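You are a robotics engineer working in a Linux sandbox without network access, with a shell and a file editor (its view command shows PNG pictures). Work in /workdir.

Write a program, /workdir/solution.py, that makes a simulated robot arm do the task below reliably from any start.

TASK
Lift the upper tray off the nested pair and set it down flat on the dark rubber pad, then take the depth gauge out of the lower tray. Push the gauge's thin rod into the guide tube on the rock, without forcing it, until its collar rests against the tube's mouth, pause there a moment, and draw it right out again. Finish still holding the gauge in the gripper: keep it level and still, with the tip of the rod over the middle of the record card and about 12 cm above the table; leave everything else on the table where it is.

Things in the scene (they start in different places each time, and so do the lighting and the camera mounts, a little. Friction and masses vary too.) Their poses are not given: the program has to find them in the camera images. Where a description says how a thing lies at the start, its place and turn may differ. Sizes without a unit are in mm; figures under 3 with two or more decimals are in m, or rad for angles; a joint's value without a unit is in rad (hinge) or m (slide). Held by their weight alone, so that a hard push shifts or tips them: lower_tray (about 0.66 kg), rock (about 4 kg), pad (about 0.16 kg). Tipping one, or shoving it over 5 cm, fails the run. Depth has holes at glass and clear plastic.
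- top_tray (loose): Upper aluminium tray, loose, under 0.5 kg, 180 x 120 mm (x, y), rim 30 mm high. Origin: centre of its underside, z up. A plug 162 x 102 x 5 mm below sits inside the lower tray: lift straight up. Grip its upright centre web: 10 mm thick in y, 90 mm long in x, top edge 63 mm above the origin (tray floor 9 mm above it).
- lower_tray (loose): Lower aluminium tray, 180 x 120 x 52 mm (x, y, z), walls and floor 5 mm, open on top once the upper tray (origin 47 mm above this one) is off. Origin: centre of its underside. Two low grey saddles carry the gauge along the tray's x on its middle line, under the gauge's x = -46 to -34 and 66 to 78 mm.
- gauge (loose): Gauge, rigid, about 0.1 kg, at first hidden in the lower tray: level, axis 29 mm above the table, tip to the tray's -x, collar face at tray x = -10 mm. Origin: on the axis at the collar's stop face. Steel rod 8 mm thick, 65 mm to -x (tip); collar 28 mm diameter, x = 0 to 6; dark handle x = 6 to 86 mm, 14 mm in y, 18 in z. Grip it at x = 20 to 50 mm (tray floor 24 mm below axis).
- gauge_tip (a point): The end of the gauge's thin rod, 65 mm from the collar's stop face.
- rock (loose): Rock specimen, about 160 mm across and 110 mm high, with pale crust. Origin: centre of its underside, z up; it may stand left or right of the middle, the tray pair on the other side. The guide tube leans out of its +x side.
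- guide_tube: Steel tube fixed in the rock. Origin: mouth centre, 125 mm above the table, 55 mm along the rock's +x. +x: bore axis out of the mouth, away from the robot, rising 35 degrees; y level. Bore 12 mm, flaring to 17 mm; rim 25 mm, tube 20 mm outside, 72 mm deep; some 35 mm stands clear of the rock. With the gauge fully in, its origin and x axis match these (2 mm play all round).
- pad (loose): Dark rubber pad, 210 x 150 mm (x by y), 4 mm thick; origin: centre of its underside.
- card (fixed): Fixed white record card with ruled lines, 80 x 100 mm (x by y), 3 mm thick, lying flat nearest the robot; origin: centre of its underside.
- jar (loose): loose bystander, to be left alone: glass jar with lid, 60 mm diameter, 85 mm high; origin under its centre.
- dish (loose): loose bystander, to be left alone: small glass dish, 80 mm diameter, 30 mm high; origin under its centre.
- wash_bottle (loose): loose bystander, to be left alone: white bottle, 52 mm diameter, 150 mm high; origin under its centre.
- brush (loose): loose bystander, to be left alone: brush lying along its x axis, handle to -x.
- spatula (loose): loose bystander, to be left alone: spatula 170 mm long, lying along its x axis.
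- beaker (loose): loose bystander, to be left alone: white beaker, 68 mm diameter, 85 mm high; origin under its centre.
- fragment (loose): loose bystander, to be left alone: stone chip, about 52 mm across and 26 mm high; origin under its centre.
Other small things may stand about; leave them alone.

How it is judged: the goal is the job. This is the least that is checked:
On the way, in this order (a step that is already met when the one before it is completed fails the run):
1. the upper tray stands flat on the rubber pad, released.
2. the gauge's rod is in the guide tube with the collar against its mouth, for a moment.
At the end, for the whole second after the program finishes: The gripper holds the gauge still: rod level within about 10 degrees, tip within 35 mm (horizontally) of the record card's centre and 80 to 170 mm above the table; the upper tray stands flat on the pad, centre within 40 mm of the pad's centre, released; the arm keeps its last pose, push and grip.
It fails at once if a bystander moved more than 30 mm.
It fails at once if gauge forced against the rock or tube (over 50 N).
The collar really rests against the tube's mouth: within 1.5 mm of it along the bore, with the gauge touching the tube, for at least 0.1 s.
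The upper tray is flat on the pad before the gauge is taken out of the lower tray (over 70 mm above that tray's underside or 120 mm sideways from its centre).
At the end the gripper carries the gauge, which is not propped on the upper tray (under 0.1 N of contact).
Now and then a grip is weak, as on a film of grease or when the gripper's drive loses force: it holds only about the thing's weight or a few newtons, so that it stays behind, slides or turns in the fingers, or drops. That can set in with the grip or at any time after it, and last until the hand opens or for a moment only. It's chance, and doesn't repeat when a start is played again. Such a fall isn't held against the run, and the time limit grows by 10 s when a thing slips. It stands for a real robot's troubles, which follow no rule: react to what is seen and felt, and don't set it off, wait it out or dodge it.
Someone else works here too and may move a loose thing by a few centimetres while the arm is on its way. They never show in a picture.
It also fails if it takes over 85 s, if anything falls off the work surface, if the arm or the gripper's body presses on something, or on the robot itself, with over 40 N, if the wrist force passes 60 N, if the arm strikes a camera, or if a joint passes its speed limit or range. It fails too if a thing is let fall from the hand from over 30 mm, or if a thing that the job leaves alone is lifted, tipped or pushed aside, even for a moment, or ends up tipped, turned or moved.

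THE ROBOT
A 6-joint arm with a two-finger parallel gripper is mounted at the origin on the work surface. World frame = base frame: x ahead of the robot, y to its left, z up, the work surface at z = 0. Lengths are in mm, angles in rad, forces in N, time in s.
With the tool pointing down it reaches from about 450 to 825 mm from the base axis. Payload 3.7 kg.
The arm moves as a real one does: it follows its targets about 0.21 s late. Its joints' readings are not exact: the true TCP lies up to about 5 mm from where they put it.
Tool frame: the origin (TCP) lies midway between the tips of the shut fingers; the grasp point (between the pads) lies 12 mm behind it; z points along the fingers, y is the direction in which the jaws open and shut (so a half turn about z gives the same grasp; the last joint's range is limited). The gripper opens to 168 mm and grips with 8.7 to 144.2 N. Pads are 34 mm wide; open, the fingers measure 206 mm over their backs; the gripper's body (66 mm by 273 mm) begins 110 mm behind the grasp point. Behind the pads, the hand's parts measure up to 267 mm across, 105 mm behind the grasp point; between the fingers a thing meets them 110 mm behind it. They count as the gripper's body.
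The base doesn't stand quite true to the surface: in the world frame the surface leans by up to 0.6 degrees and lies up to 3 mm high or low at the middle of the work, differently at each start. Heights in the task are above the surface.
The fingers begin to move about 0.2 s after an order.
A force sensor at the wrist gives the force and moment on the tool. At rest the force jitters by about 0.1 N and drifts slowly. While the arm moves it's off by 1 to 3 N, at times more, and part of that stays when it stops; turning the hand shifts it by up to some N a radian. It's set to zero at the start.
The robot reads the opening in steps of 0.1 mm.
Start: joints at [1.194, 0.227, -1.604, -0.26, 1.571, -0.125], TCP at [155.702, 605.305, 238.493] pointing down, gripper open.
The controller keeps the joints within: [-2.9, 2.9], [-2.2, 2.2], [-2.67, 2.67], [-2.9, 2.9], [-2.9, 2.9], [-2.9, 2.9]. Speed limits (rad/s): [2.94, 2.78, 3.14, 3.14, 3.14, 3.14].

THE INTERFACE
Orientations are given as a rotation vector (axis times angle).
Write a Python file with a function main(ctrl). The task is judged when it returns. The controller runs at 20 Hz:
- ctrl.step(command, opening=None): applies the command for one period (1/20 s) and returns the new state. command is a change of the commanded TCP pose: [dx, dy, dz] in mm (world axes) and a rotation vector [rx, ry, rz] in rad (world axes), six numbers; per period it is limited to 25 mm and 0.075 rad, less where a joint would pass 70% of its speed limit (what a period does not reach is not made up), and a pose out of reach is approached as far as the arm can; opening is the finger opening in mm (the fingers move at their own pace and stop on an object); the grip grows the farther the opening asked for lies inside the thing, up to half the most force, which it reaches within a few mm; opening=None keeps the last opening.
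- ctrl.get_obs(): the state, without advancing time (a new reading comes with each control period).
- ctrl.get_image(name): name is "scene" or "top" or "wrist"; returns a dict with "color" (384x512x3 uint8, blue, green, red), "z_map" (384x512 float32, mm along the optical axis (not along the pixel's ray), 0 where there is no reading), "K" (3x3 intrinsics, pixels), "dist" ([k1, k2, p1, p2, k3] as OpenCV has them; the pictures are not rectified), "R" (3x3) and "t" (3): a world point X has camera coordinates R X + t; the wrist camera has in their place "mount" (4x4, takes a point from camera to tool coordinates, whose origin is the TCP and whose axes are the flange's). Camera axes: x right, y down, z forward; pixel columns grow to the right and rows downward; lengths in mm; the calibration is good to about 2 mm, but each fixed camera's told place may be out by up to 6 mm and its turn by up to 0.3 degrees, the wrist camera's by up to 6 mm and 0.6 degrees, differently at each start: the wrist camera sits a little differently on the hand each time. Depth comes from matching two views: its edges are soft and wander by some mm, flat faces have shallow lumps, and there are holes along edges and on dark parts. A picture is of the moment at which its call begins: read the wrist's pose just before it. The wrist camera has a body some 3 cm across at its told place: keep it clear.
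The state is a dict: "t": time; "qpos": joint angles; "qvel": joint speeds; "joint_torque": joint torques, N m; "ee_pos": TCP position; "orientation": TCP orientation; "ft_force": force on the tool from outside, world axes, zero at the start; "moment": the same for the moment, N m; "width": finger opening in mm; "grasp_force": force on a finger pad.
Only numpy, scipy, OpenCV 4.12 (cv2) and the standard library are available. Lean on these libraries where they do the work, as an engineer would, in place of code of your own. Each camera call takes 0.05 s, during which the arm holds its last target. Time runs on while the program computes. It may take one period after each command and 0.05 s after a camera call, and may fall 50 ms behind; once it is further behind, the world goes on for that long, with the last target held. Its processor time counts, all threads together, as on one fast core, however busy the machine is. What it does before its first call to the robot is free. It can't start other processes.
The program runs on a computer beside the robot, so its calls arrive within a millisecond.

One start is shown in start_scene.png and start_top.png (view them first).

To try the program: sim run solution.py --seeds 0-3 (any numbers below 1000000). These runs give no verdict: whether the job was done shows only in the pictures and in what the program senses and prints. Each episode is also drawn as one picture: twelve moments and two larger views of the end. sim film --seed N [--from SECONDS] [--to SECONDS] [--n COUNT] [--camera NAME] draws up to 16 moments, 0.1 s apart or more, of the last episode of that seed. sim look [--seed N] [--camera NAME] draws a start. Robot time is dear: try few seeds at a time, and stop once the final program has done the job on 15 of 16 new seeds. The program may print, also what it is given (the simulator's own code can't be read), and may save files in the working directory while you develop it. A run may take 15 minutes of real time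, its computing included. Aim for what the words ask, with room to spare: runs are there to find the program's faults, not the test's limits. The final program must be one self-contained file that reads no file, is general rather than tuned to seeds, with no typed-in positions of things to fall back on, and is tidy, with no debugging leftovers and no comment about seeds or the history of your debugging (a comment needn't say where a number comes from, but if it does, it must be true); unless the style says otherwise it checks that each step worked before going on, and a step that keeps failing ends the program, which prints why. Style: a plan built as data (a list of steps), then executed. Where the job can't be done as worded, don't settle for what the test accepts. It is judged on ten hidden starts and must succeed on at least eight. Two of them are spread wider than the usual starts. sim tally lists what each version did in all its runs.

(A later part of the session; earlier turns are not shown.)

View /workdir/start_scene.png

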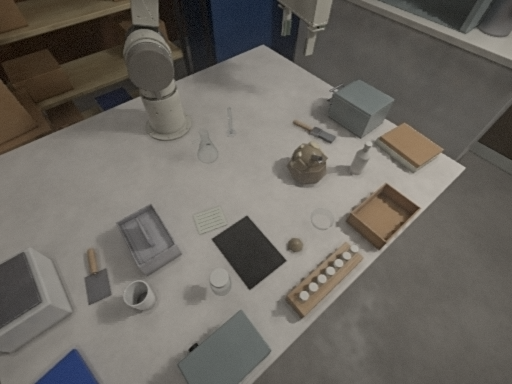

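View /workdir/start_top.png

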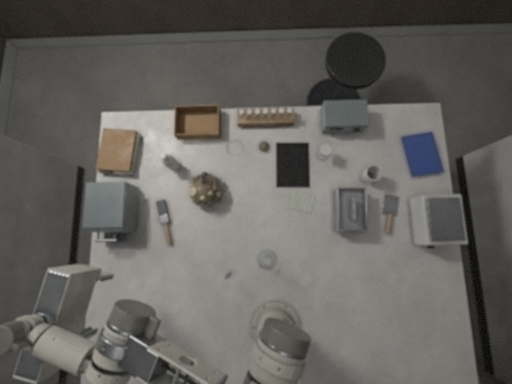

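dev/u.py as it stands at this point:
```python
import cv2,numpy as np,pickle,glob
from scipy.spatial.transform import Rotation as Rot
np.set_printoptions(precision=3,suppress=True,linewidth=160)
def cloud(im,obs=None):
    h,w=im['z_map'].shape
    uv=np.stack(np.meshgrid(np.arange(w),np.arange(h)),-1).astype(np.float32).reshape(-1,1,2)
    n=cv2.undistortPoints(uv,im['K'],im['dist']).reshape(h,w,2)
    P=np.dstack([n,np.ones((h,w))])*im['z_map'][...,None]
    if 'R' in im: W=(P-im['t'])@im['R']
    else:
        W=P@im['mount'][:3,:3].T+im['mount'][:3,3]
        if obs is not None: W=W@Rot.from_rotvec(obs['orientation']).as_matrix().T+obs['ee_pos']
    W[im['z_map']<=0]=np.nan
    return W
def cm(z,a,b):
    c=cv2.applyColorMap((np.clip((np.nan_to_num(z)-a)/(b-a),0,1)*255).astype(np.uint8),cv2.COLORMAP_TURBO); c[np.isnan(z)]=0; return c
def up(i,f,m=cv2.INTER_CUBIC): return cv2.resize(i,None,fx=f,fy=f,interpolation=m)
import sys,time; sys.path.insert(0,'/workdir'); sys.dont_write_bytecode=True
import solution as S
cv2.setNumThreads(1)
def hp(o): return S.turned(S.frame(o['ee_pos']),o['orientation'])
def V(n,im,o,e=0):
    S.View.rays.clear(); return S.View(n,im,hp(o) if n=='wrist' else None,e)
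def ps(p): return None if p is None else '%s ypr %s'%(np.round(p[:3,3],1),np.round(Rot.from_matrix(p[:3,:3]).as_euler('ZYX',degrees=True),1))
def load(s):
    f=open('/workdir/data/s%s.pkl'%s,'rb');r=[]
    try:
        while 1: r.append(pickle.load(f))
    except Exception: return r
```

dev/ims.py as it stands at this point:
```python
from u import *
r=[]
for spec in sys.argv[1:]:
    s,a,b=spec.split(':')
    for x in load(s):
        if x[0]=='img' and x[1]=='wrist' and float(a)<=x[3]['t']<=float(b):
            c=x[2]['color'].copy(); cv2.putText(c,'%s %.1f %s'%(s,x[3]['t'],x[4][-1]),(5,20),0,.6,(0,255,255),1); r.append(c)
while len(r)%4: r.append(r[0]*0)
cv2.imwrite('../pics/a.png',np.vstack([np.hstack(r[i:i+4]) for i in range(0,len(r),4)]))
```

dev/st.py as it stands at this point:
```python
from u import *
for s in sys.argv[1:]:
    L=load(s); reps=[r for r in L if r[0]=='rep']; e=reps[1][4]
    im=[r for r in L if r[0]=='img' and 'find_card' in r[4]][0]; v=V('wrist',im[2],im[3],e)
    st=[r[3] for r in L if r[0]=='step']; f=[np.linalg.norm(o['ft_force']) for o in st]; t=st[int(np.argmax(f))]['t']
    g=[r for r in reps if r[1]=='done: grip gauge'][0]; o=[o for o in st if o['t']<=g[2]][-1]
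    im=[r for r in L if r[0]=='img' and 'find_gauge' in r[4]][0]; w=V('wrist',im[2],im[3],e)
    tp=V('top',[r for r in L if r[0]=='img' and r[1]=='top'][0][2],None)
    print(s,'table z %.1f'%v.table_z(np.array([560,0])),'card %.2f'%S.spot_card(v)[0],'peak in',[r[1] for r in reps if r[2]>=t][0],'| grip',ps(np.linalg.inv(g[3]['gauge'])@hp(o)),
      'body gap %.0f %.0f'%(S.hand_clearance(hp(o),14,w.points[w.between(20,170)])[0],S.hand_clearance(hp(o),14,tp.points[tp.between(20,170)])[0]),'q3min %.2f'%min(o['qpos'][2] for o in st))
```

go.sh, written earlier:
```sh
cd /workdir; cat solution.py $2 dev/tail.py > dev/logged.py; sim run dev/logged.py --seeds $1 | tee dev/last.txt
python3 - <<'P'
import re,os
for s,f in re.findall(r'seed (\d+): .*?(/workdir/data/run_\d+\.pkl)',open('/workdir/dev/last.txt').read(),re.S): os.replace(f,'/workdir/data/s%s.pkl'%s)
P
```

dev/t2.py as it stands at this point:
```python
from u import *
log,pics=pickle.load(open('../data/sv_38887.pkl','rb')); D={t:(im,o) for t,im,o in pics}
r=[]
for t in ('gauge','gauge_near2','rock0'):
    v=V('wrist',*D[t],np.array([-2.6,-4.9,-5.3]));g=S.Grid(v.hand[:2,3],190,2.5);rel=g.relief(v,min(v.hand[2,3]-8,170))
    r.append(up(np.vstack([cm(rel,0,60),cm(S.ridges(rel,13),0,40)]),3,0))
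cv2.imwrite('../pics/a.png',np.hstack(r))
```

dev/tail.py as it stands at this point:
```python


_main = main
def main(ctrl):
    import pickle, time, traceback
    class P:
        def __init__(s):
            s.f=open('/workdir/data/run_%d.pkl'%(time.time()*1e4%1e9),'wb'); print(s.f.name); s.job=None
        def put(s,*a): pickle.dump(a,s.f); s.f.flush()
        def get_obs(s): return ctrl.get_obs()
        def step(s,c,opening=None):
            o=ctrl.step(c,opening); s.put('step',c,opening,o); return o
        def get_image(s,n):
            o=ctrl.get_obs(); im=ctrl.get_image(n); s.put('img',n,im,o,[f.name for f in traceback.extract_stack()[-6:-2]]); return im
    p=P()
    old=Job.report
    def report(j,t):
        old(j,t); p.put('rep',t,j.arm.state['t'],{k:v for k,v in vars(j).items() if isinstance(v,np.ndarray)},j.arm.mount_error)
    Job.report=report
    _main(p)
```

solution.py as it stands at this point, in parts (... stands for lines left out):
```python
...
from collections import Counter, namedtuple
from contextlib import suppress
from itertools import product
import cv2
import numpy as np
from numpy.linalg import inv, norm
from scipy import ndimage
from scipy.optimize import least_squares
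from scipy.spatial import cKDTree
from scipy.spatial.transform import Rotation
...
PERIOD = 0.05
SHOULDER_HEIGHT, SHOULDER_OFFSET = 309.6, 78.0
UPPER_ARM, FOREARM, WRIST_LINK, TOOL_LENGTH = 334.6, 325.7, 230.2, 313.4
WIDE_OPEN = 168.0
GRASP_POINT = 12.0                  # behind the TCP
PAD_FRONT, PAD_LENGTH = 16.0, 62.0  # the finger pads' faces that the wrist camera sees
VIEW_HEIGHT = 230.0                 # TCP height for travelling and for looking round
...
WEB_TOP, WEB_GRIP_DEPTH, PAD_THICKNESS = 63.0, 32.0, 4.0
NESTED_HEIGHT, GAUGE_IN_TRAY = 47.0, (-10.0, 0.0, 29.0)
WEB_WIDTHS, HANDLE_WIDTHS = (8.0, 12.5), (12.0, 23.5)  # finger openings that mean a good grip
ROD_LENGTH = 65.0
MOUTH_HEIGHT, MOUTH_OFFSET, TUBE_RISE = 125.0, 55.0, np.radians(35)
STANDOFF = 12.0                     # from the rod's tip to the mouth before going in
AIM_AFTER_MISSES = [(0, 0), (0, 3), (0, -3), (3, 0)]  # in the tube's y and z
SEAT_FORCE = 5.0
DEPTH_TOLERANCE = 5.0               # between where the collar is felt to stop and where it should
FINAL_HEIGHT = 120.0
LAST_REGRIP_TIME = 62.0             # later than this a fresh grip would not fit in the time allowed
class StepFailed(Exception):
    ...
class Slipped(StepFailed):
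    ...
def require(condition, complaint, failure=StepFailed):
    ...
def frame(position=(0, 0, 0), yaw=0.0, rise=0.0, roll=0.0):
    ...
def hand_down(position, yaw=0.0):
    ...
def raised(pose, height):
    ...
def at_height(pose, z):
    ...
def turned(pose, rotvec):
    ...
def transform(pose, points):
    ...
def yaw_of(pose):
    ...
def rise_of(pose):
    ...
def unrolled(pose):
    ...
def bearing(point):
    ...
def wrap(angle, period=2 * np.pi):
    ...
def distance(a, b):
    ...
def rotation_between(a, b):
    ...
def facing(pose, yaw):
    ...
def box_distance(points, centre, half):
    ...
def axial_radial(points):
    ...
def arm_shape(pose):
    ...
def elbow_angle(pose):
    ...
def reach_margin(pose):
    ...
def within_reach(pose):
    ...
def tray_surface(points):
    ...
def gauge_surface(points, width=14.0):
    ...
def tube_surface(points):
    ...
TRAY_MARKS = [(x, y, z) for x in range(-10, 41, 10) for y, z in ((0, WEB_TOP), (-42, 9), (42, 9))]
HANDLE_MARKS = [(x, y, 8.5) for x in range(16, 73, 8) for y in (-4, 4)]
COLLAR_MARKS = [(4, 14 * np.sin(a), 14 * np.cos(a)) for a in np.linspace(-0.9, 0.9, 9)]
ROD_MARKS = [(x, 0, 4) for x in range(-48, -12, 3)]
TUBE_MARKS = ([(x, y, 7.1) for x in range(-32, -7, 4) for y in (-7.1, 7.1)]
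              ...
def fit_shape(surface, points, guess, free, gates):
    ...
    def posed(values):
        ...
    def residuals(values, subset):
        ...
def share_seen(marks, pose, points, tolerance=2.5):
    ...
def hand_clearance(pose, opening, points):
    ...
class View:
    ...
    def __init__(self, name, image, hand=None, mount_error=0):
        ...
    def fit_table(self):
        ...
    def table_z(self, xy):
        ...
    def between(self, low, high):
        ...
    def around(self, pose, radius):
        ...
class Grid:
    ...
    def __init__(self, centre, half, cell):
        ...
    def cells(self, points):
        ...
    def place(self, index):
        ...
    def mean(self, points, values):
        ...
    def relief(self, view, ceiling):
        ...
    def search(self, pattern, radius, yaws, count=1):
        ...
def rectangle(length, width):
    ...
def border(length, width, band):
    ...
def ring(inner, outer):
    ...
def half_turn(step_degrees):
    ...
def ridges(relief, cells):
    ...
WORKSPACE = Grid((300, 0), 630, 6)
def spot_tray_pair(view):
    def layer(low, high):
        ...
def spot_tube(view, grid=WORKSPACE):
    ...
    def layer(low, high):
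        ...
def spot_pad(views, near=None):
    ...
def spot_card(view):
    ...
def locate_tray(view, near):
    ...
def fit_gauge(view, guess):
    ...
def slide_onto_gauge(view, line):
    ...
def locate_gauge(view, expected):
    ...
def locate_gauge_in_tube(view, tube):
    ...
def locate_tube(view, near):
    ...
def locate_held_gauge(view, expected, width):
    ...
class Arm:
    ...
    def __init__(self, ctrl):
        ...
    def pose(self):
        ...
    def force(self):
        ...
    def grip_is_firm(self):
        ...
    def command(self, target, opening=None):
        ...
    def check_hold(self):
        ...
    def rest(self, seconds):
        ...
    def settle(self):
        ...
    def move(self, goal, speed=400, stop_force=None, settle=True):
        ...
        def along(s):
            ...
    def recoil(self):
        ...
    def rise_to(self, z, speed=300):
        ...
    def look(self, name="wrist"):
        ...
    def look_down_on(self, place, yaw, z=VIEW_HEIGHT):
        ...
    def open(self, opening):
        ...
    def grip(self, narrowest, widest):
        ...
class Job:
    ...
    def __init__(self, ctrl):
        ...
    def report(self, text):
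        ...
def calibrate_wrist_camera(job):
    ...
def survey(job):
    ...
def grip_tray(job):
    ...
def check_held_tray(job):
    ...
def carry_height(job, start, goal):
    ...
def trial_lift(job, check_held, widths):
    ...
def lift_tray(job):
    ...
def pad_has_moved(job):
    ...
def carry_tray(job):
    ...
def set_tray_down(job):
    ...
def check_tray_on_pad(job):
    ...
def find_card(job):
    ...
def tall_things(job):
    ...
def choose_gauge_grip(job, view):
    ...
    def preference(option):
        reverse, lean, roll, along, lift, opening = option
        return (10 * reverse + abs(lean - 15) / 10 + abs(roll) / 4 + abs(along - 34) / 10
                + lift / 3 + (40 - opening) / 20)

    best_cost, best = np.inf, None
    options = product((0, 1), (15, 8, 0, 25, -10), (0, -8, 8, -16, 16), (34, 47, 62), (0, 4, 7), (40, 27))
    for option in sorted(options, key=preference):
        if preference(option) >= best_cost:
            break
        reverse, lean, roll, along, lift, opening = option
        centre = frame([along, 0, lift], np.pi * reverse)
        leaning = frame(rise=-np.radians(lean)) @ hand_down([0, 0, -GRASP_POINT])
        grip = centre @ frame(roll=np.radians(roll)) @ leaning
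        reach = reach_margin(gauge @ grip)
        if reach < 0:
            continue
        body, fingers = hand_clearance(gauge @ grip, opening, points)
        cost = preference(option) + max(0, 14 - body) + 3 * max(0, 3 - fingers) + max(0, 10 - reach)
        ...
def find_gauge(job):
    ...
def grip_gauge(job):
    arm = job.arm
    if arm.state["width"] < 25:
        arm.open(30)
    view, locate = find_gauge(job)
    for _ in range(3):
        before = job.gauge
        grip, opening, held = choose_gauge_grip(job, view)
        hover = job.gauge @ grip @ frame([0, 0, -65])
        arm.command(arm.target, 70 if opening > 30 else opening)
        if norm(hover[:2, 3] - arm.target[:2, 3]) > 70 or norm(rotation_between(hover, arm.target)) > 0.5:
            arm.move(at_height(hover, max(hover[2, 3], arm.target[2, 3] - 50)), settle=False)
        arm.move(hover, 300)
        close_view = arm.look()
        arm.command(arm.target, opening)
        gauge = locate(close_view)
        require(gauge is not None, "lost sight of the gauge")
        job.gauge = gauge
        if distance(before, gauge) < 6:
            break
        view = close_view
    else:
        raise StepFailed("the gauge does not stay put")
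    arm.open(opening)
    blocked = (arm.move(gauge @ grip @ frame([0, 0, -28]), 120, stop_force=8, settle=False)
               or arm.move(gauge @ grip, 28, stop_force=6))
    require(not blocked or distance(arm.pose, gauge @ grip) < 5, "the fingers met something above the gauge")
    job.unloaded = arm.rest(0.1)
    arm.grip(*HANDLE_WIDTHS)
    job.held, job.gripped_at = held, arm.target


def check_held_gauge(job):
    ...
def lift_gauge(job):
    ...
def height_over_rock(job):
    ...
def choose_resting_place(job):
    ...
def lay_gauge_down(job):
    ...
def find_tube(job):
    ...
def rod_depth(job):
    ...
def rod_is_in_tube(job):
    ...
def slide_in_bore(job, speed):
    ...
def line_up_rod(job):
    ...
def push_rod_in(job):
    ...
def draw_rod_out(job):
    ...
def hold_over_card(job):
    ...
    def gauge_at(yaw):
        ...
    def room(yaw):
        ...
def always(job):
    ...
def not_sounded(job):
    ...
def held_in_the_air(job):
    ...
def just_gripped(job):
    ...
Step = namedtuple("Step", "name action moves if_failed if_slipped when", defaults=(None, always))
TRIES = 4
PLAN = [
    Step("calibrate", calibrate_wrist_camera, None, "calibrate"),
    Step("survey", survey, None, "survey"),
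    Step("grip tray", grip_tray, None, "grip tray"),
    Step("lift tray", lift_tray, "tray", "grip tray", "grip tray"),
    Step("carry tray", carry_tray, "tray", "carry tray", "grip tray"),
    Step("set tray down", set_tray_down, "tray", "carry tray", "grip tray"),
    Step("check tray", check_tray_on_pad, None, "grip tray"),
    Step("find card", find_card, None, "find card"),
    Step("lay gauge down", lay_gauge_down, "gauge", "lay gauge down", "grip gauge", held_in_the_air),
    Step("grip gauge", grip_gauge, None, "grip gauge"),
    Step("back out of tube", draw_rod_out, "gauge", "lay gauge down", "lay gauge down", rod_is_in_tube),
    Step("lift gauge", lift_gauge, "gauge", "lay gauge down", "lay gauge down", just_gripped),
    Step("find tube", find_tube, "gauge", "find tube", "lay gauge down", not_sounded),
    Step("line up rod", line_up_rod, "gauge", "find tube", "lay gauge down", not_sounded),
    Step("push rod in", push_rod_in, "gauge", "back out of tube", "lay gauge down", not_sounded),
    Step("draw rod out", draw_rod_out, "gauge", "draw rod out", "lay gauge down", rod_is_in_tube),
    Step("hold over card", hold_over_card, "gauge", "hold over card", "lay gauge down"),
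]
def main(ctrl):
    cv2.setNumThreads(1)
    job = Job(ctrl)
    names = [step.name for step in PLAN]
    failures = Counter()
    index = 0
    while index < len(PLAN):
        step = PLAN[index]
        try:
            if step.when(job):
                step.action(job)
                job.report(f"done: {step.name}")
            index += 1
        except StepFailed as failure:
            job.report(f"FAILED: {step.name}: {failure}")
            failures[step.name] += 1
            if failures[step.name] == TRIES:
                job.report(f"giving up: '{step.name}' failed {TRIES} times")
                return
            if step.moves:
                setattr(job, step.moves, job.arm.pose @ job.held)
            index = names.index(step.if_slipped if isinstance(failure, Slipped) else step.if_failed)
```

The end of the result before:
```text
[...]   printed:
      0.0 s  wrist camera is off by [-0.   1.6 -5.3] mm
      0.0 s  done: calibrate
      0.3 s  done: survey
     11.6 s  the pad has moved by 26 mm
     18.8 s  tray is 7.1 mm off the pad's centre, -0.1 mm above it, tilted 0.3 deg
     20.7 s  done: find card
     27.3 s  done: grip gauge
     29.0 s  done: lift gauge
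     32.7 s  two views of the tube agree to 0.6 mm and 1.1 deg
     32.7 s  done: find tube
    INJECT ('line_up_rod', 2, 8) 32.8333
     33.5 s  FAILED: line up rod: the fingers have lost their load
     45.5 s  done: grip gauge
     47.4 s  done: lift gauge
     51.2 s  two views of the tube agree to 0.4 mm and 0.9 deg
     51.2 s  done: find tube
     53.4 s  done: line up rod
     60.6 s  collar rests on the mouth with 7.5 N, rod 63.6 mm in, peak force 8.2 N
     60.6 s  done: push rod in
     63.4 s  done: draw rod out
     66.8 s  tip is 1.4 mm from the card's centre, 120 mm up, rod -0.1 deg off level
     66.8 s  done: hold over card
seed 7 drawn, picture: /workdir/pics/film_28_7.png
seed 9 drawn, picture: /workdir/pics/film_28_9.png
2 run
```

```bash
cd /workdir/dev; cat > pk.py <<'E'
from u import *
for s in sys.argv[1:]:
    print(s,[(round(r[3]['t'],2),np.round(r[3]['ft_force']).tolist(),round(r[3]['width'],1)) for r in load(s) if r[0]=='step' and np.linalg.norm(r[3]['ft_force'])>15])
E
python3 pk.py 7 9; python3 ims.py 9:34:48; cd ..; cat > dev/i3.py <<'E'


_c=choose_gauge_grip; _n=[1]
def choose_gauge_grip(job,view):
    if job.sounded and _n:
        _n.pop(); g=frame([34,0,6],np.pi)@hand_down([0,0,-12]); return g,40,inv(g)
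    return _c(job,view)
_r=choose_resting_place; _m=[1]
def choose_resting_place(job):
    h=_r(job)
    if _m:
        _m.pop(); g=h@job.held; h=g@frame(yaw=1.0)@inv(job.held)
    return h
_d=draw_rod_out; _once=[1]
def _draw(job):
    _d(job)
    if _once and _once.pop(): raise Slipped('INJECTED')
_cg=check_held_gauge; _k=[1]
def check_held_gauge(job):
    return 99 if _k and _k.pop() else _cg(job)
_ct=check_held_tray; _k2=[1]
def check_held_tray(job):
    return 99 if _k2 and _k2.pop() else _ct(job)
PLAN=[p._replace(action={_d:_draw}.get(p.action,p.action)) for p in PLAN]
E
bash dev/go.sh 11 dev/i3.py | grep -v "data/run"; cd dev; python3 pk.py 11
```

View /workdir/pics/a.png

```text
7 [(45.93, [-13.0, -6.0, 17.0], 26.9), (45.98, [-12.0, -6.0, 17.0], 26.9), (46.03, [-12.0, -6.0, 17.0], 26.9), (46.08, [-10.0, -5.0, 15.0], 26.9)]
9 [(44.35, [-10.0, -8.0, 16.0], 40.0), (44.4, [-20.0, -15.0, 26.0], 40.0), (44.45, [-17.0, -12.0, 22.0], 40.0), (44.5, [-11.0, -7.0, 13.0], 40.0)]
seed 11: stopped at 85.00 s: out of time (85.0 s, 1.64 s of it while the program computed)
  peaks (forces smoothed over 0.04 s; joint_speed as a share of its limit): {'wrist_N': 11.2, 'joint_speed': 0.41}
  printed:
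      0.0 s  wrist camera is off by [-5.   1.4 -2. ] mm
      0.0 s  done: calibrate
      0.3 s  done: survey
      6.8 s  done: grip tray
      8.9 s  the grip did not hold, closing again
     10.3 s  done: lift tray
     13.0 s  done: carry tray
     17.1 s  done: set tray down
     19.0 s  tray is 6.6 mm off the pad's centre, -0.1 mm above it, tilted 0.7 deg
     19.0 s  done: check tray
     20.4 s  done: find card
     27.2 s  done: grip gauge
     29.4 s  the grip did not hold, closing again
     31.8 s  done: lift gauge
     35.9 s  two views of the tube agree to 0.8 mm and 0.3 deg
     35.9 s  done: find tube
     38.0 s  done: line up rod
     45.1 s  collar rests on the mouth with 6.9 N, rod 63.3 mm in, peak force 7.2 N
     45.1 s  done: push rod in
     48.0 s  FAILED: draw rod out: INJECTED
     51.8 s  done: lay gauge down
     62.6 s  done: grip gauge
     62.6 s  FAILED: lift gauge: the gauge could only be taken back to front
     71.2 s  done: lay gauge down
     80.5 s  done: grip gauge
     82.3 s  done: lift gauge
seed 11 drawn, picture: /workdir/pics/film_29_11.png
1 run
11 []
```

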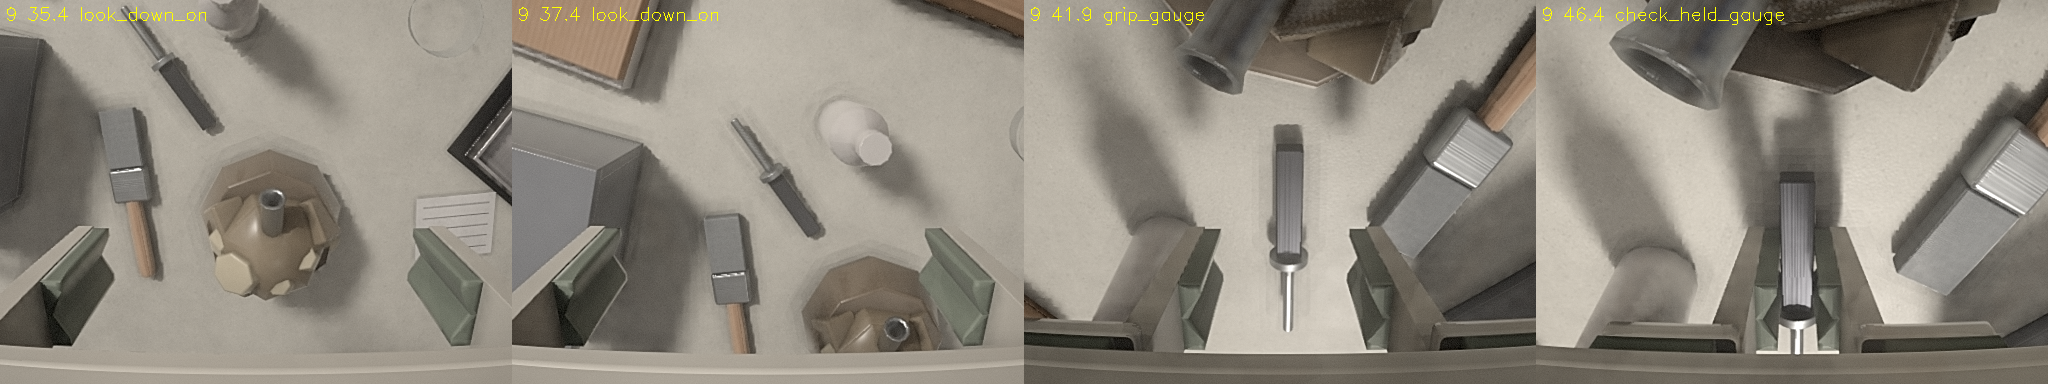

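```bash
cd /workdir; python3 - <<'E'
s=open('solution.py').read()
def rep(a,b):
    global s
    assert s.count(a)==1,(s.count(a),a); s=s.replace(a,b)
rep('''    blocked = (arm.move(gauge @ grip @ frame([0, 0, -28]), 120, stop_force=8, settle=False)
               or arm.move(gauge @ grip, 28, stop_force=6))
''','''    blocked = any(arm.move(gauge @ grip @ frame([0, 0, -short]), speed, stop_force, settle=short == 0)
                  for short, speed, stop_force in ((28, 120, 8), (6, 32, 6), (0, 10, 4)))
''')
rep("3 * max(0, 3 - fingers)","3 * max(0, 4 - fingers)")
open('solution.py','w').write(s)
E
echo "PLAN=PLAN[:2]" > dev/i4.py; bash dev/go.sh 300-329 dev/i4.py | grep -c "done: survey"; grep FAILED dev/last.txt; cd dev; python3 - <<'E'
from u import *
R=[];sc=[];_s=S.Grid.search
def se(*a,**k): r=_s(*a,**k); sc.append(r[0][0]); return r
S.Grid.search=se
for s in range(300,330):
    L=load(s); k=[r for r in L if r[0]=='rep'][-1][3]; im=[r for r in L if r[0]=='img' and r[1]=='top'][0][2]; c=im['color'].copy()
    v=V('top',im,None);S.spot_tray_pair(v);S.spot_pad([v]);S.spot_tube(v)
    pr=lambda P:np.int32(np.round(cv2.projectPoints(np.array(P,float),cv2.Rodrigues(im['R'])[0],im['t'],im['K'],im['dist'])[0]))
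    rc=lambda a,b,z:[(a,b,z),(-a,b,z),(-a,-b,z),(a,-b,z)]
    cv2.polylines(c,[pr(S.transform(k['tray'],rc(90,60,77))),pr(S.transform(k['pad'],rc(105,75,4)))],True,(0,255,0)); cv2.polylines(c,[pr(S.transform(k['tube'],[(0,0,0),(120,0,0)]))],False,(0,0,255))
    R.append(c[110:280,100:440])
print(np.array(sc).reshape(-1,3).min(0))
cv2.imwrite('../pics/a.png',np.vstack([np.hstack(R[i:i+5]) for i in range(0,30,5)]))
E
sed -n '/^# ---.* moving/,$p' ../solution.py | head -330; awk 'length>110' ../solution.py
```

View /workdir/pics/a.png

```text
30
# ---------------------------------------------------------------- moving

class Arm:
    """Guarded moves, the gripper and the cameras."""

    def __init__(self, ctrl):
        self.ctrl = ctrl
        self.state = ctrl.get_obs()
        self.target = self.pose
        self.mount_error = np.zeros(3)
        self.holding = False

    @property
    def pose(self):
        return turned(frame(self.state["ee_pos"]), self.state["orientation"])

    @property
    def force(self):
        return np.asarray(self.state["ft_force"])

    @property
    def grip_is_firm(self):
        return self.state["grasp_force"] > 30

    def command(self, target, opening=None):
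        change = np.r_[target[:3, 3] - self.target[:3, 3], rotation_between(self.target, target)]
        self.state = self.ctrl.step(change, opening)
        self.target = target

    def check_hold(self):
        if self.holding and self.state["width"] < 4:
            self.holding = False
            raise Slipped("the fingers have lost their load")

    def rest(self, seconds):
        """Hold still; returns the mean force meanwhile."""
        forces = []
        for _ in range(round(seconds / PERIOD)):
            self.command(self.target)
            forces.append(self.force)
        self.check_hold()
        return np.mean(forces, axis=0)

    def settle(self):
        for count in range(20):
            before = self.pose
            self.command(self.target)
            if count >= 3 and distance(before, self.pose) < 0.15:
                break
        if distance(self.target, self.pose) > 6:
            self.target = self.pose  # the controller has cut a command short
        self.check_hold()

    def move(self, goal, speed=400, stop_force=None, settle=True):
        """Go to the goal, swinging round the base on long moves. True if stopped by a contact.

        Without a stop_force no contact is expected, and a hard one fails the step.
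        """
        start, turn = self.target, rotation_between(self.target, goal)
        a, b = start[:3, 3], goal[:3, 3]
        spin = wrap(bearing(b) - bearing(a)) + arm_shape(goal)[2] - arm_shape(start)[2]
        tilt = rotation_between(start, turned(goal, [0, 0, -spin]))

        def along(s):
            pose = turned(turned(start, s * tilt), [0, 0, s * spin])
            pose[:3, 3] = a + s * (b - a)
            if norm((b - a)[:2]) > 150:
                pose[:2, 3] *= ((1 - s) * norm(a[:2]) + s * norm(b[:2])) / norm(pose[:2, 3])
            return pose

        samples = [along(s) for s in np.linspace(0, 1, 7)]
        length = sum(map(distance, samples, samples[1:]))
        bend = 6 * np.abs(np.diff([elbow_angle(pose) for pose in samples])).max()
        cruise = max(length / speed, np.hypot(norm(tilt), spin) / 1.25, bend / 1.5)
        ramp = min(0.15 + speed / 1200, 0.1 + np.sqrt(cruise * speed / 1200))
        times = np.arange(PERIOD / 2, max(cruise, ramp) + ramp, PERIOD)
        pace = np.sin(np.pi / 2 * np.minimum(np.minimum(times, times[::-1]) / ramp, 1)) ** 2
        unloaded = self.force
        for s in np.r_[np.cumsum(pace) / pace.sum(), np.ones(3 if stop_force else 0)]:
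            self.command(along(s))
            self.check_hold()
            if norm(self.force - unloaded) > (stop_force or 30):
                self.recoil()
                require(stop_force, "the hand ran into something")
                return True
        if settle:
            self.settle()
        return False

    def recoil(self):
        """Take back the distance by which the target runs ahead of the arm."""
        back = self.pose[:3, 3] - self.target[:3, 3]
        parts = int(norm(back) // 20) + 1
        for _ in range(parts):
            self.command(frame(back / parts) @ self.target)
        self.settle()

    def rise_to(self, z, speed=300):
        if self.target[2, 3] < z - 1:
            self.move(at_height(self.target, z), speed, settle=False)

    def look(self, name="wrist"):
        self.state = self.ctrl.get_obs()
        hand = self.pose if name == "wrist" else None
        return View(name, self.ctrl.get_image(name), hand, self.mount_error)

    def look_down_on(self, place, yaw, z=VIEW_HEIGHT):
        """Take the empty hand over a place, above everything on the table, and look."""
        self.rise_to(VIEW_HEIGHT - 40)
        self.command(self.target, WIDE_OPEN)
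        self.move(within_reach(hand_down([*place[:2], z], yaw)))
        return self.look()

    def open(self, opening):
        self.holding = False
        for _ in range(30):
            self.command(self.target, opening)
            if abs(self.state["width"] - opening) < 3:
                break

    def grip(self, narrowest, widest):
        for _ in range(30):
            before = self.state["width"]
            self.command(self.target, 0)
            width = self.state["width"]
            if width < widest and abs(width - before) < 0.05:
                break
        self.rest(0.1)
        require(narrowest < width < widest, f"the fingers stopped at {width:.1f} mm")
        self.holding = True


# ---------------------------------------------------------------- the steps

class Job:
    """The arm and what is known of the scene."""

    def __init__(self, ctrl):
        self.arm = Arm(ctrl)
        self.overview = None    # the top camera's view at the start
        self.tray = self.lower_tray = self.pad = self.card = self.gauge = self.tube = None
        self.gripped_at = None  # the hand's pose when it last closed on the gauge
        self.held = None        # pose of the held thing in the tool frame
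        self.unloaded = None    # the force reading with nothing touched
        self.misses = 0         # pushes that did not bring the collar to the mouth
        self.sounded = False    # the collar has rested on the tube's mouth

    def report(self, text):
        print(f"{self.arm.state['t']:5.1f} s  {text}")


def calibrate_wrist_camera(job):
    """The open fingers are at a known place: where they seem to be gives the mount's error."""
    arm = job.arm
    points = arm.look().tool_points
    errors = []
    for side in (-1, 1):
        x, y, z = (points * [1, side, 1] - [0, arm.state["width"] / 2, 0]).T
        finger = (np.abs(x) < 30) & (np.abs(y - 10) < 22) & (z > -50) & (z < -20)
        require(finger.sum() > 200, "the wrist camera does not show the fingers")
        inner = np.percentile(y[finger], 5)
        pad = (y > inner + 2) & (y < inner + 7)
        front = np.median(x[finger & pad & (x > np.percentile(x[finger], 95) - 3)])
        end = pad & (y > inner + 4) & (np.abs(x - front + 5) < 2.5) & (z > -80) & (z < -45)
        require(end.sum() > 20, "the wrist camera does not show the finger pads")
        errors.append([front - PAD_FRONT, side * inner, np.median(z[end]) + PAD_LENGTH])
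    error = np.mean(errors, axis=0)
    require(norm(error) < 15, "the fingers are not where the wrist camera should see them")
    arm.mount_error = error
    job.report(f"wrist camera is off by {np.round(error, 1)} mm")


def survey(job):
    job.overview = view = job.arm.look("top")
    job.tray = spot_tray_pair(view)
    job.pad = spot_pad([view, job.arm.look("scene")], spot_pad([view]))
    job.tube = spot_tube(view)


def grip_tray(job):
    arm = job.arm
    opening = 50
    if arm.state["width"] < opening - 5:
        arm.open(opening)
    heading = bearing(job.tray[:2, 3]) / 2
    view = arm.look_down_on(job.tray[:2, 3], yaw_of(facing(job.tray, heading)))
    job.tray = facing(locate_tray(view, job.tray), heading)
    on_web = hand_down([0, 0, WEB_TOP - WEB_GRIP_DEPTH])
    arm.command(arm.target, 90)
    for _ in range(3):
        before = job.tray
        arm.move(job.tray @ raised(on_web, WEB_GRIP_DEPTH + 22))
        job.tray = facing(locate_tray(arm.look(), job.tray), yaw_of(before))
        if distance(before, job.tray) < 8:
            break
    else:
        raise StepFailed("the tray does not stay put")
    if job.lower_tray is None:
        job.lower_tray = job.tray @ frame([0, 0, -NESTED_HEIGHT])
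        job.gauge = job.lower_tray @ frame(GAUGE_IN_TRAY)
    if job.tray[2, 2] > np.cos(0.05):
        job.tray = frame(job.tray[:3, 3], yaw_of(job.tray))
    arm.command(arm.target, opening)
    require(not arm.move(job.tray @ on_web, 80, stop_force=10), "the fingers met something above the web")
    arm.grip(*WEB_WIDTHS)
    job.held = inv(on_web)


def check_held_tray(job):
    """Measure the tray in the hand anew; returns how far it has slid."""
    view = job.arm.look()
    points = view.tool_points[(view.tool_points[:, 2] > -45) & (norm(view.tool_points, axis=1) < 135)]
    web = points[(np.abs(points[:, 1]) < 3) & (np.abs(points[:, 0]) < 15) & (points[:, 2] < 0)]
    guess = at_height(job.held, WEB_TOP + (np.median(web[:, 2]) if len(web) > 20 else 0))
    pose = fit_shape(tray_surface, points[::9], guess, (0, 2, 4), (12, 4))
    slid, job.held = distance(pose, job.held), pose
    return slid


def carry_height(job, start, goal):
    """Height at which the tray's underside clears everything on its way."""
    view = job.overview
    way = np.linspace(start[:2, 3], goal[:2, 3], 12)
    way *= (np.linspace(norm(way[0]), norm(way[-1]), 12) / norm(way, axis=1))[:, None]
    others = view.between(45, 200) & ~view.around(job.lower_tray, 105)
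    points, heights = view.points[others], view.heights[others]
    yaws = yaw_of(start) + np.linspace(0, wrap(yaw_of(goal) - yaw_of(start), np.pi), 12)
    swept = np.any([rectangle(220, 160)(*transform(inv(frame([*place, 0], yaw)), points)[:, :2].T)
                    for place, yaw in zip(way[2:], yaws[2:])], axis=0)
    return heights[swept].max(initial=55) + 22


def trial_lift(job, check_held, widths):
    """Lift a little. If the thing does not follow or the grip is weak, put it back and grip afresh."""
    arm = job.arm
    gripped_at, held = arm.target, job.held
    for attempt in range(4):
        if attempt:
            job.report("the grip did not hold, closing again")
            arm.grip(*widths)
        arm.move(raised(gripped_at, 13), 60)
        with suppress(Slipped):
            if check_held(job) < 7 and arm.grip_is_firm:
                return
        arm.move(raised(gripped_at, 1), 30, stop_force=5)
        arm.open(widths[1] + 16)
        job.held = held
    raise Slipped("the grip does not hold")


def lift_tray(job):
    trial_lift(job, check_held_tray, WEB_WIDTHS)


def pad_has_moved(job):
    """Ask the fixed cameras, since the tray hides the pad from the wrist camera."""
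    with suppress(StepFailed):
        pad = spot_pad([job.arm.look("top"), job.arm.look("scene")], job.pad)
        if distance(pad, job.pad) > 12:
            job.report(f"the pad has moved by {distance(pad, job.pad):.0f} mm")
            job.pad = pad
            return True
    return False


def carry_tray(job):
    arm = job.arm
    pad_has_moved(job)
    height = carry_height(job, job.tray, job.pad)
    arm.rise_to(max(height, job.tray[2, 3] + 30) + job.held[2, 3], 150)
    for _ in range(3):
        arm.move(at_height(facing(job.pad, yaw_of(arm.target) / 2), height) @ inv(job.held), 280)
        if not pad_has_moved(job):
            return
    raise StepFailed("the pad does not stay put")


def set_tray_down(job):
    arm = job.arm
    above = arm.target
    check_held_tray(job)
    seat = at_height(facing(job.pad, yaw_of(above)), arm.look().table_z(job.pad[:2, 3]) + PAD_THICKNESS)
    hand = seat @ inv(job.held)
    if not arm.move(raised(hand, 4), 80, stop_force=7):
        arm.move(raised(hand, -6), 3, stop_force=2.5)
    check_held_tray(job)
    gap = (arm.pose @ job.held - seat)[2, 3]
    if gap > 8:
        arm.move(above, 80)
        raise StepFailed(f"the tray stopped {gap:.0f} mm above the pad")
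    arm.open(45)
    job.tray = seat


def check_tray_on_pad(job):
    view = job.arm.look_down_on(job.pad[:2, 3], yaw_of(job.arm.target))
    job.tray = locate_tray(view, job.tray)
    job.pad = spot_pad([view], job.pad)
    offset = norm(job.tray[:2, 3] - job.pad[:2, 3])
    gap = job.tray[2, 3] - view.table_z(job.tray[:2, 3]) - PAD_THICKNESS
    tilt = np.degrees(np.arccos(job.tray[2, 2]))
    finding = f"tray is {offset:.1f} mm off the pad's centre, {gap:.1f} mm above it, tilted {tilt:.1f} deg"
    require(offset < 22 and -3 < gap < 4.5 and tilt < 2.5, finding)
    job.report(finding)


def find_card(job):
    """Look along the near edge of the arm's reach, between the trays and the rock."""
    middle = (bearing(job.lower_tray[:2, 3]) + bearing(job.tube[:2, 3])) / 4
    for angle in middle + np.array([0, 0.35, -0.35]):
        view = job.arm.look_down_on(520 * np.array([np.cos(angle), np.sin(angle)]), angle, VIEW_HEIGHT + 20)
        score, job.card = spot_card(view)
        if score > 0.6:
            return
    raise StepFailed("the record card is not in sight")


def tall_things(job):
    view = job.overview
    tall = view.between(100, 200)
    return np.column_stack([view.points[tall, :2], view.heights[tall]])


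def choose_gauge_grip(job, view):
    """The grip with room for the hand now and for the arm at the tube.

    Returns the hand's pose on the gauge, the opening, and the gauge's pose in the shut hand.
    Fingers leaning towards the tip leave the hand less tilted, and the arm less folded, at the tube.
    A back-to-front grip is a last resort, good only for moving the gauge to a better place.
    """
    return gauge[0, 0] > 0.95 and norm(gauge[1:3, 3]) < 15 and -STANDOFF / 2 < rod_depth(job) < ROD_LENGTH + 30
        require(not arm.move(goal @ inv(job.held), 120, stop_force=8), "something is in the way over the card")
Traceback (most recent call last):
  File "<stdin>", line 2, in <module>
FileNotFoundError: [Errno 2] No such file or directory: '/workdir/data/run_193463761.pkl' -> '/workdir/data/s319.pkl'
Traceback (most recent call last):
  File "<stdin>", line 6, in <module>
  File "/workdir/dev/u.py", line 26, in load
    f=open('/workdir/data/s%s.pkl'%s,'rb');r=[]
FileNotFoundError: [Errno 2] No such file or directory: '/workdir/data/s319.pkl'
```

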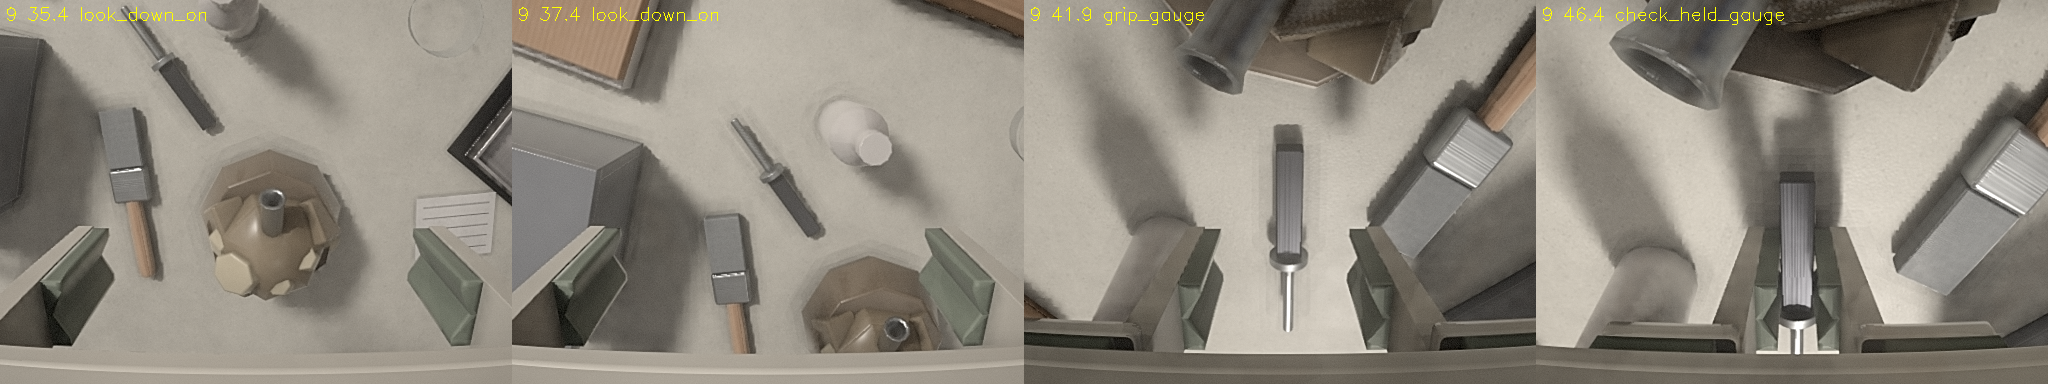

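```bash
cd /workdir; python3 - <<'E'
import re,os
s=open('solution.py').read()
def rep(a,b):
    global s
    assert s.count(a)==1,(s.count(a),a); s=s.replace(a,b)
rep("start, turn = self.target, rotation_between(self.target, goal)","start = self.target")
rep("    return gauge[0, 0] > 0.95 and norm(gauge[1:3, 3]) < 15 and -STANDOFF","    in_line = gauge[0, 0] > 0.95 and norm(gauge[1:3, 3]) < 15\n    return in_line and -STANDOFF")
rep('"something is in the way over the card"','"something stands over the card"')
rep("def carry_height(job, start, goal):","def carry_height(job):")
rep('''on its way."""
    view = job.overview
''','''on its way to the pad."""
    view, start, goal = job.overview, job.tray, job.pad
''')
rep("carry_height(job, job.tray, job.pad)","carry_height(job)")
rep("            index = names.index(step.if_slipped if isinstance(failure, Slipped) else step.if_failed)","            slipped = isinstance(failure, Slipped) and step.if_slipped\n            index = names.index(step.if_slipped if slipped else step.if_failed)")
open('solution.py','w').write(s)
for n,f in re.findall(r'seed (\d+): .*?(/workdir/data/run_\d+\.pkl)',open('dev/last.txt').read(),re.S):
    if os.path.exists(f): os.replace(f,'data/s%s.pkl'%n)
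E
cd dev; python3 - <<'E'
from u import *
R=[];sc=[];_s=S.Grid.search
def se(*a,**k): r=_s(*a,**k); sc.append(r[0][0]); return r
S.Grid.search=se
for s in range(300,330):
    try: L=load(s); k=[r for r in L if r[0]=='rep'][-1][3]; im=[r for r in L if r[0]=='img' and r[1]=='top'][0][2]; c=im['color'].copy(); k['tray']
    except Exception: R.append(R[0]*0); continue
    v=V('top',im,None);S.spot_tray_pair(v);S.spot_pad([v]);S.spot_tube(v)
    pr=lambda P:np.int32(np.round(cv2.projectPoints(np.array(P,float),cv2.Rodrigues(im['R'])[0],im['t'],im['K'],im['dist'])[0]))
    rc=lambda a,b,z:[(a,b,z),(-a,b,z),(-a,-b,z),(a,-b,z)]
    cv2.polylines(c,[pr(S.transform(k['tray'],rc(90,60,77))),pr(S.transform(k['pad'],rc(105,75,4)))],True,(0,255,0)); cv2.polylines(c,[pr(S.transform(k['tube'],[(0,0,0),(120,0,0)]))],False,(0,0,255))
    R.append(c[110:280,100:440])
print(np.array(sc).reshape(-1,3).min(0))
cv2.imwrite('../pics/a.png',np.vstack([np.hstack(R[i:i+5]) for i in range(0,30,5)]))
E
```

View /workdir/pics/a.png

```text
[0.828 0.842 0.861]
```

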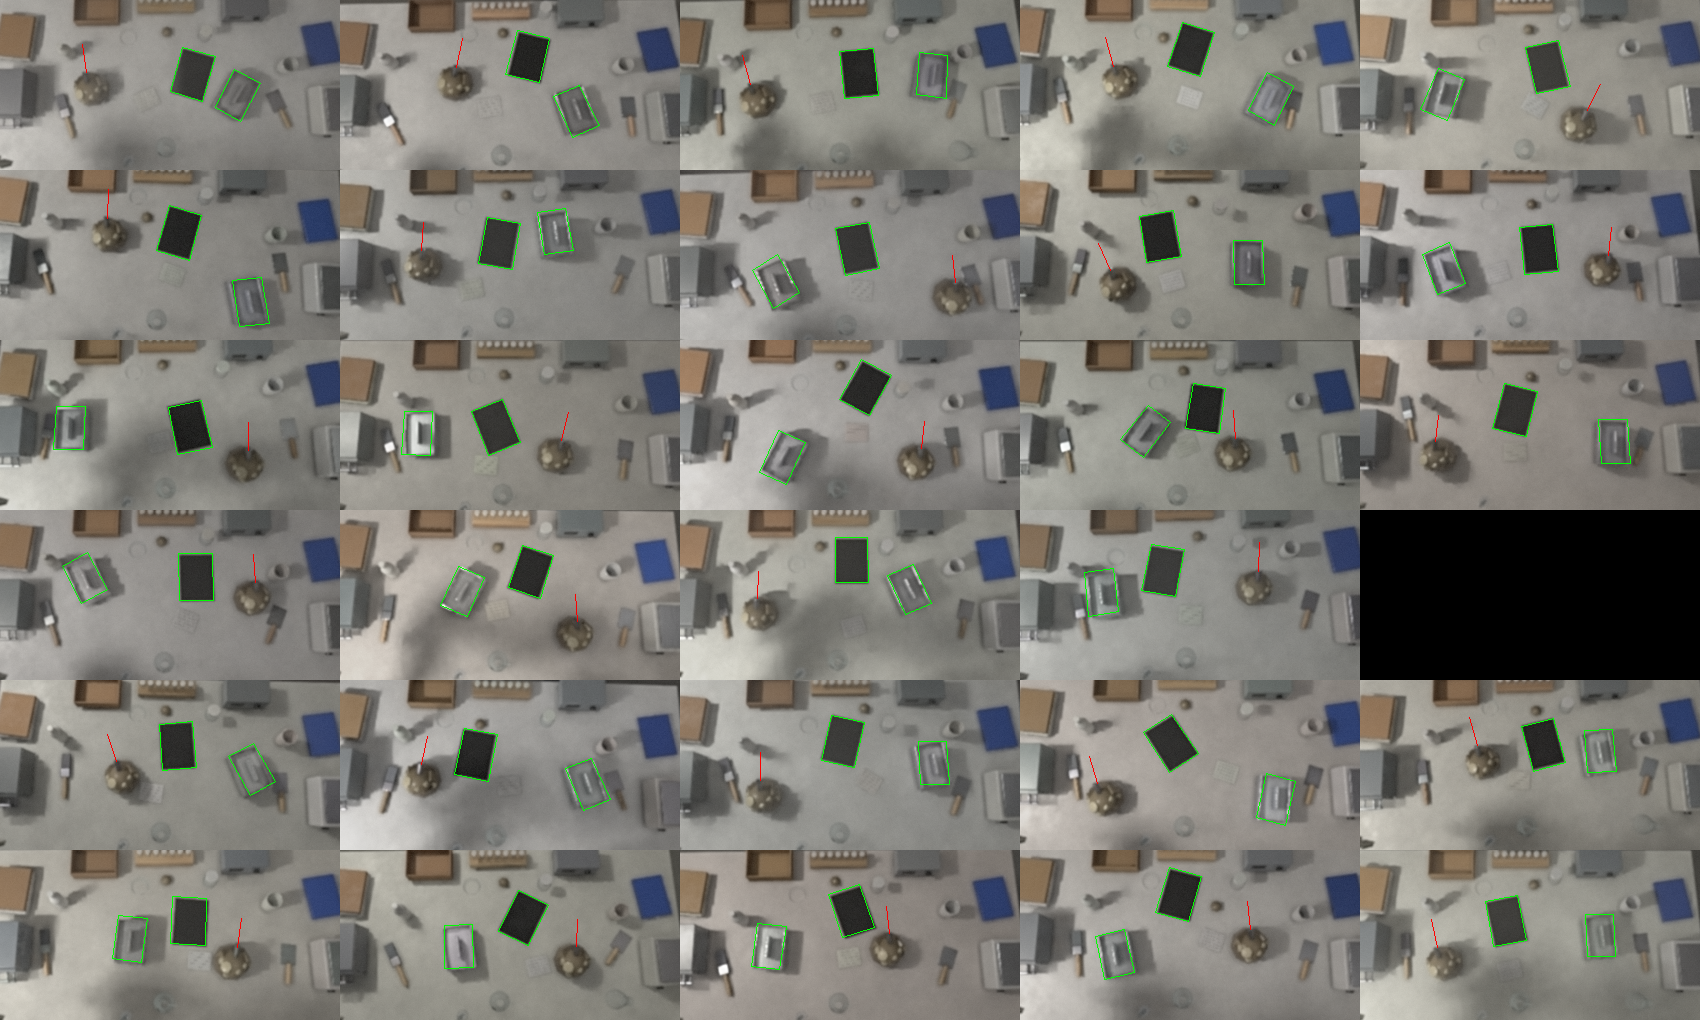

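```bash
cd /workdir; sed -i "s/time.time()\*1e4%1e9/time.time_ns()%10**12/" dev/tail.py; bash dev/go.sh 302,304,310,315 | grep -v "done: \|data/run\|off by"; cd dev; python3 st.py 302 304 310 315; python3 pk.py 302 304 310 315
```

```text
seed 302: ran (51.58 s, 0.98 s of it while the program computed)
  peaks (forces smoothed over 0.04 s; joint_speed as a share of its limit): {'wrist_N': 6.81, 'joint_speed': 0.33}; upsets: ['pad was moved 35 mm at 2.9 s']
  printed:
      9.7 s  the pad has moved by 32 mm
     18.4 s  tray is 2.8 mm off the pad's centre, 0.0 mm above it, tilted 0.5 deg
     34.5 s  two views of the tube agree to 1.4 mm and 1.4 deg
     43.8 s  collar rests on the mouth with 6.8 N, rod 63.4 mm in, peak force 7.1 N
     50.2 s  tip is 0.3 mm from the card's centre, 120 mm up, rod -0.1 deg off level
seed 304: ran (48.51 s, 1.06 s of it while the program computed)
  peaks (forces smoothed over 0.04 s; joint_speed as a share of its limit): {'wrist_N': 7.53, 'joint_speed': 0.36}
  printed:
     16.0 s  tray is 2.7 mm off the pad's centre, 0.0 mm above it, tilted 0.1 deg
     31.6 s  two views of the tube agree to 0.9 mm and 1.0 deg
     41.0 s  collar rests on the mouth with 7.6 N, rod 63.5 mm in, peak force 7.8 N
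     47.2 s  tip is 0.2 mm from the card's centre, 121 mm up, rod 0.0 deg off level
seed 310: ran (49.97 s, 0.92 s of it while the program computed)
  peaks (forces smoothed over 0.04 s; joint_speed as a share of its limit): {'wrist_N': 7.03, 'joint_speed': 0.32}
  printed:
     16.2 s  tray is 6.1 mm off the pad's centre, 0.0 mm above it, tilted 0.5 deg
     32.5 s  two views of the tube agree to 0.7 mm and 0.1 deg
     42.0 s  collar rests on the mouth with 7.4 N, rod 64.2 mm in, peak force 7.5 N
     48.6 s  tip is 0.1 mm from the card's centre, 120 mm up, rod 0.1 deg off level
seed 315: ran (49.67 s, 0.97 s of it while the program computed)
  peaks (forces smoothed over 0.04 s; joint_speed as a share of its limit): {'wrist_N': 6.53, 'joint_speed': 0.34}
  printed:
     16.7 s  tray is 5.0 mm off the pad's centre, 0.1 mm above it, tilted 0.4 deg
     32.6 s  two views of the tube agree to 1.0 mm and 0.7 deg
     41.9 s  collar rests on the mouth with 6.9 N, rod 63.5 mm in, peak force 7.1 N
     48.3 s  tip is 0.5 mm from the card's centre, 120 mm up, rod 0.3 deg off level
seed 302 drawn, picture: /workdir/pics/film_63_302.png
seed 304 drawn, picture: /workdir/pics/film_63_304.png
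seed 310 drawn, picture: /workdir/pics/film_63_310.png
seed 315 drawn, picture: /workdir/pics/film_63_315.png
4 run
302 table z 1.3 card 0.82 peak in done: grip tray | grip [ 30.8  -0.4 -11.6] ypr [ -0.  15. 180.] body gap 39 33 q3min -2.00
304 table z 1.3 card 0.83 peak in collar rests on the mouth with 7.6 N, rod 63.5 mm in, peak force 7.8 N | grip [ 30.9   0.2 -11.1] ypr [ -0.   14.9 180. ] body gap 28 29 q3min -2.58
310 table z -1.6 card 0.82 peak in done: draw rod out | grip [ 31.    0.2 -11.4] ypr [  -0.   15. -180.] body gap 41 32 q3min -2.39
315 table z 1.0 card 0.83 peak in collar rests on the mouth with 6.9 N, rod 63.5 mm in, peak force 7.1 N | grip [ 31.2   0.3 -11. ] ypr [ -0.   14.9 180. ] body gap 37 31 q3min -1.91
302 []
304 []
310 []
315 []
```

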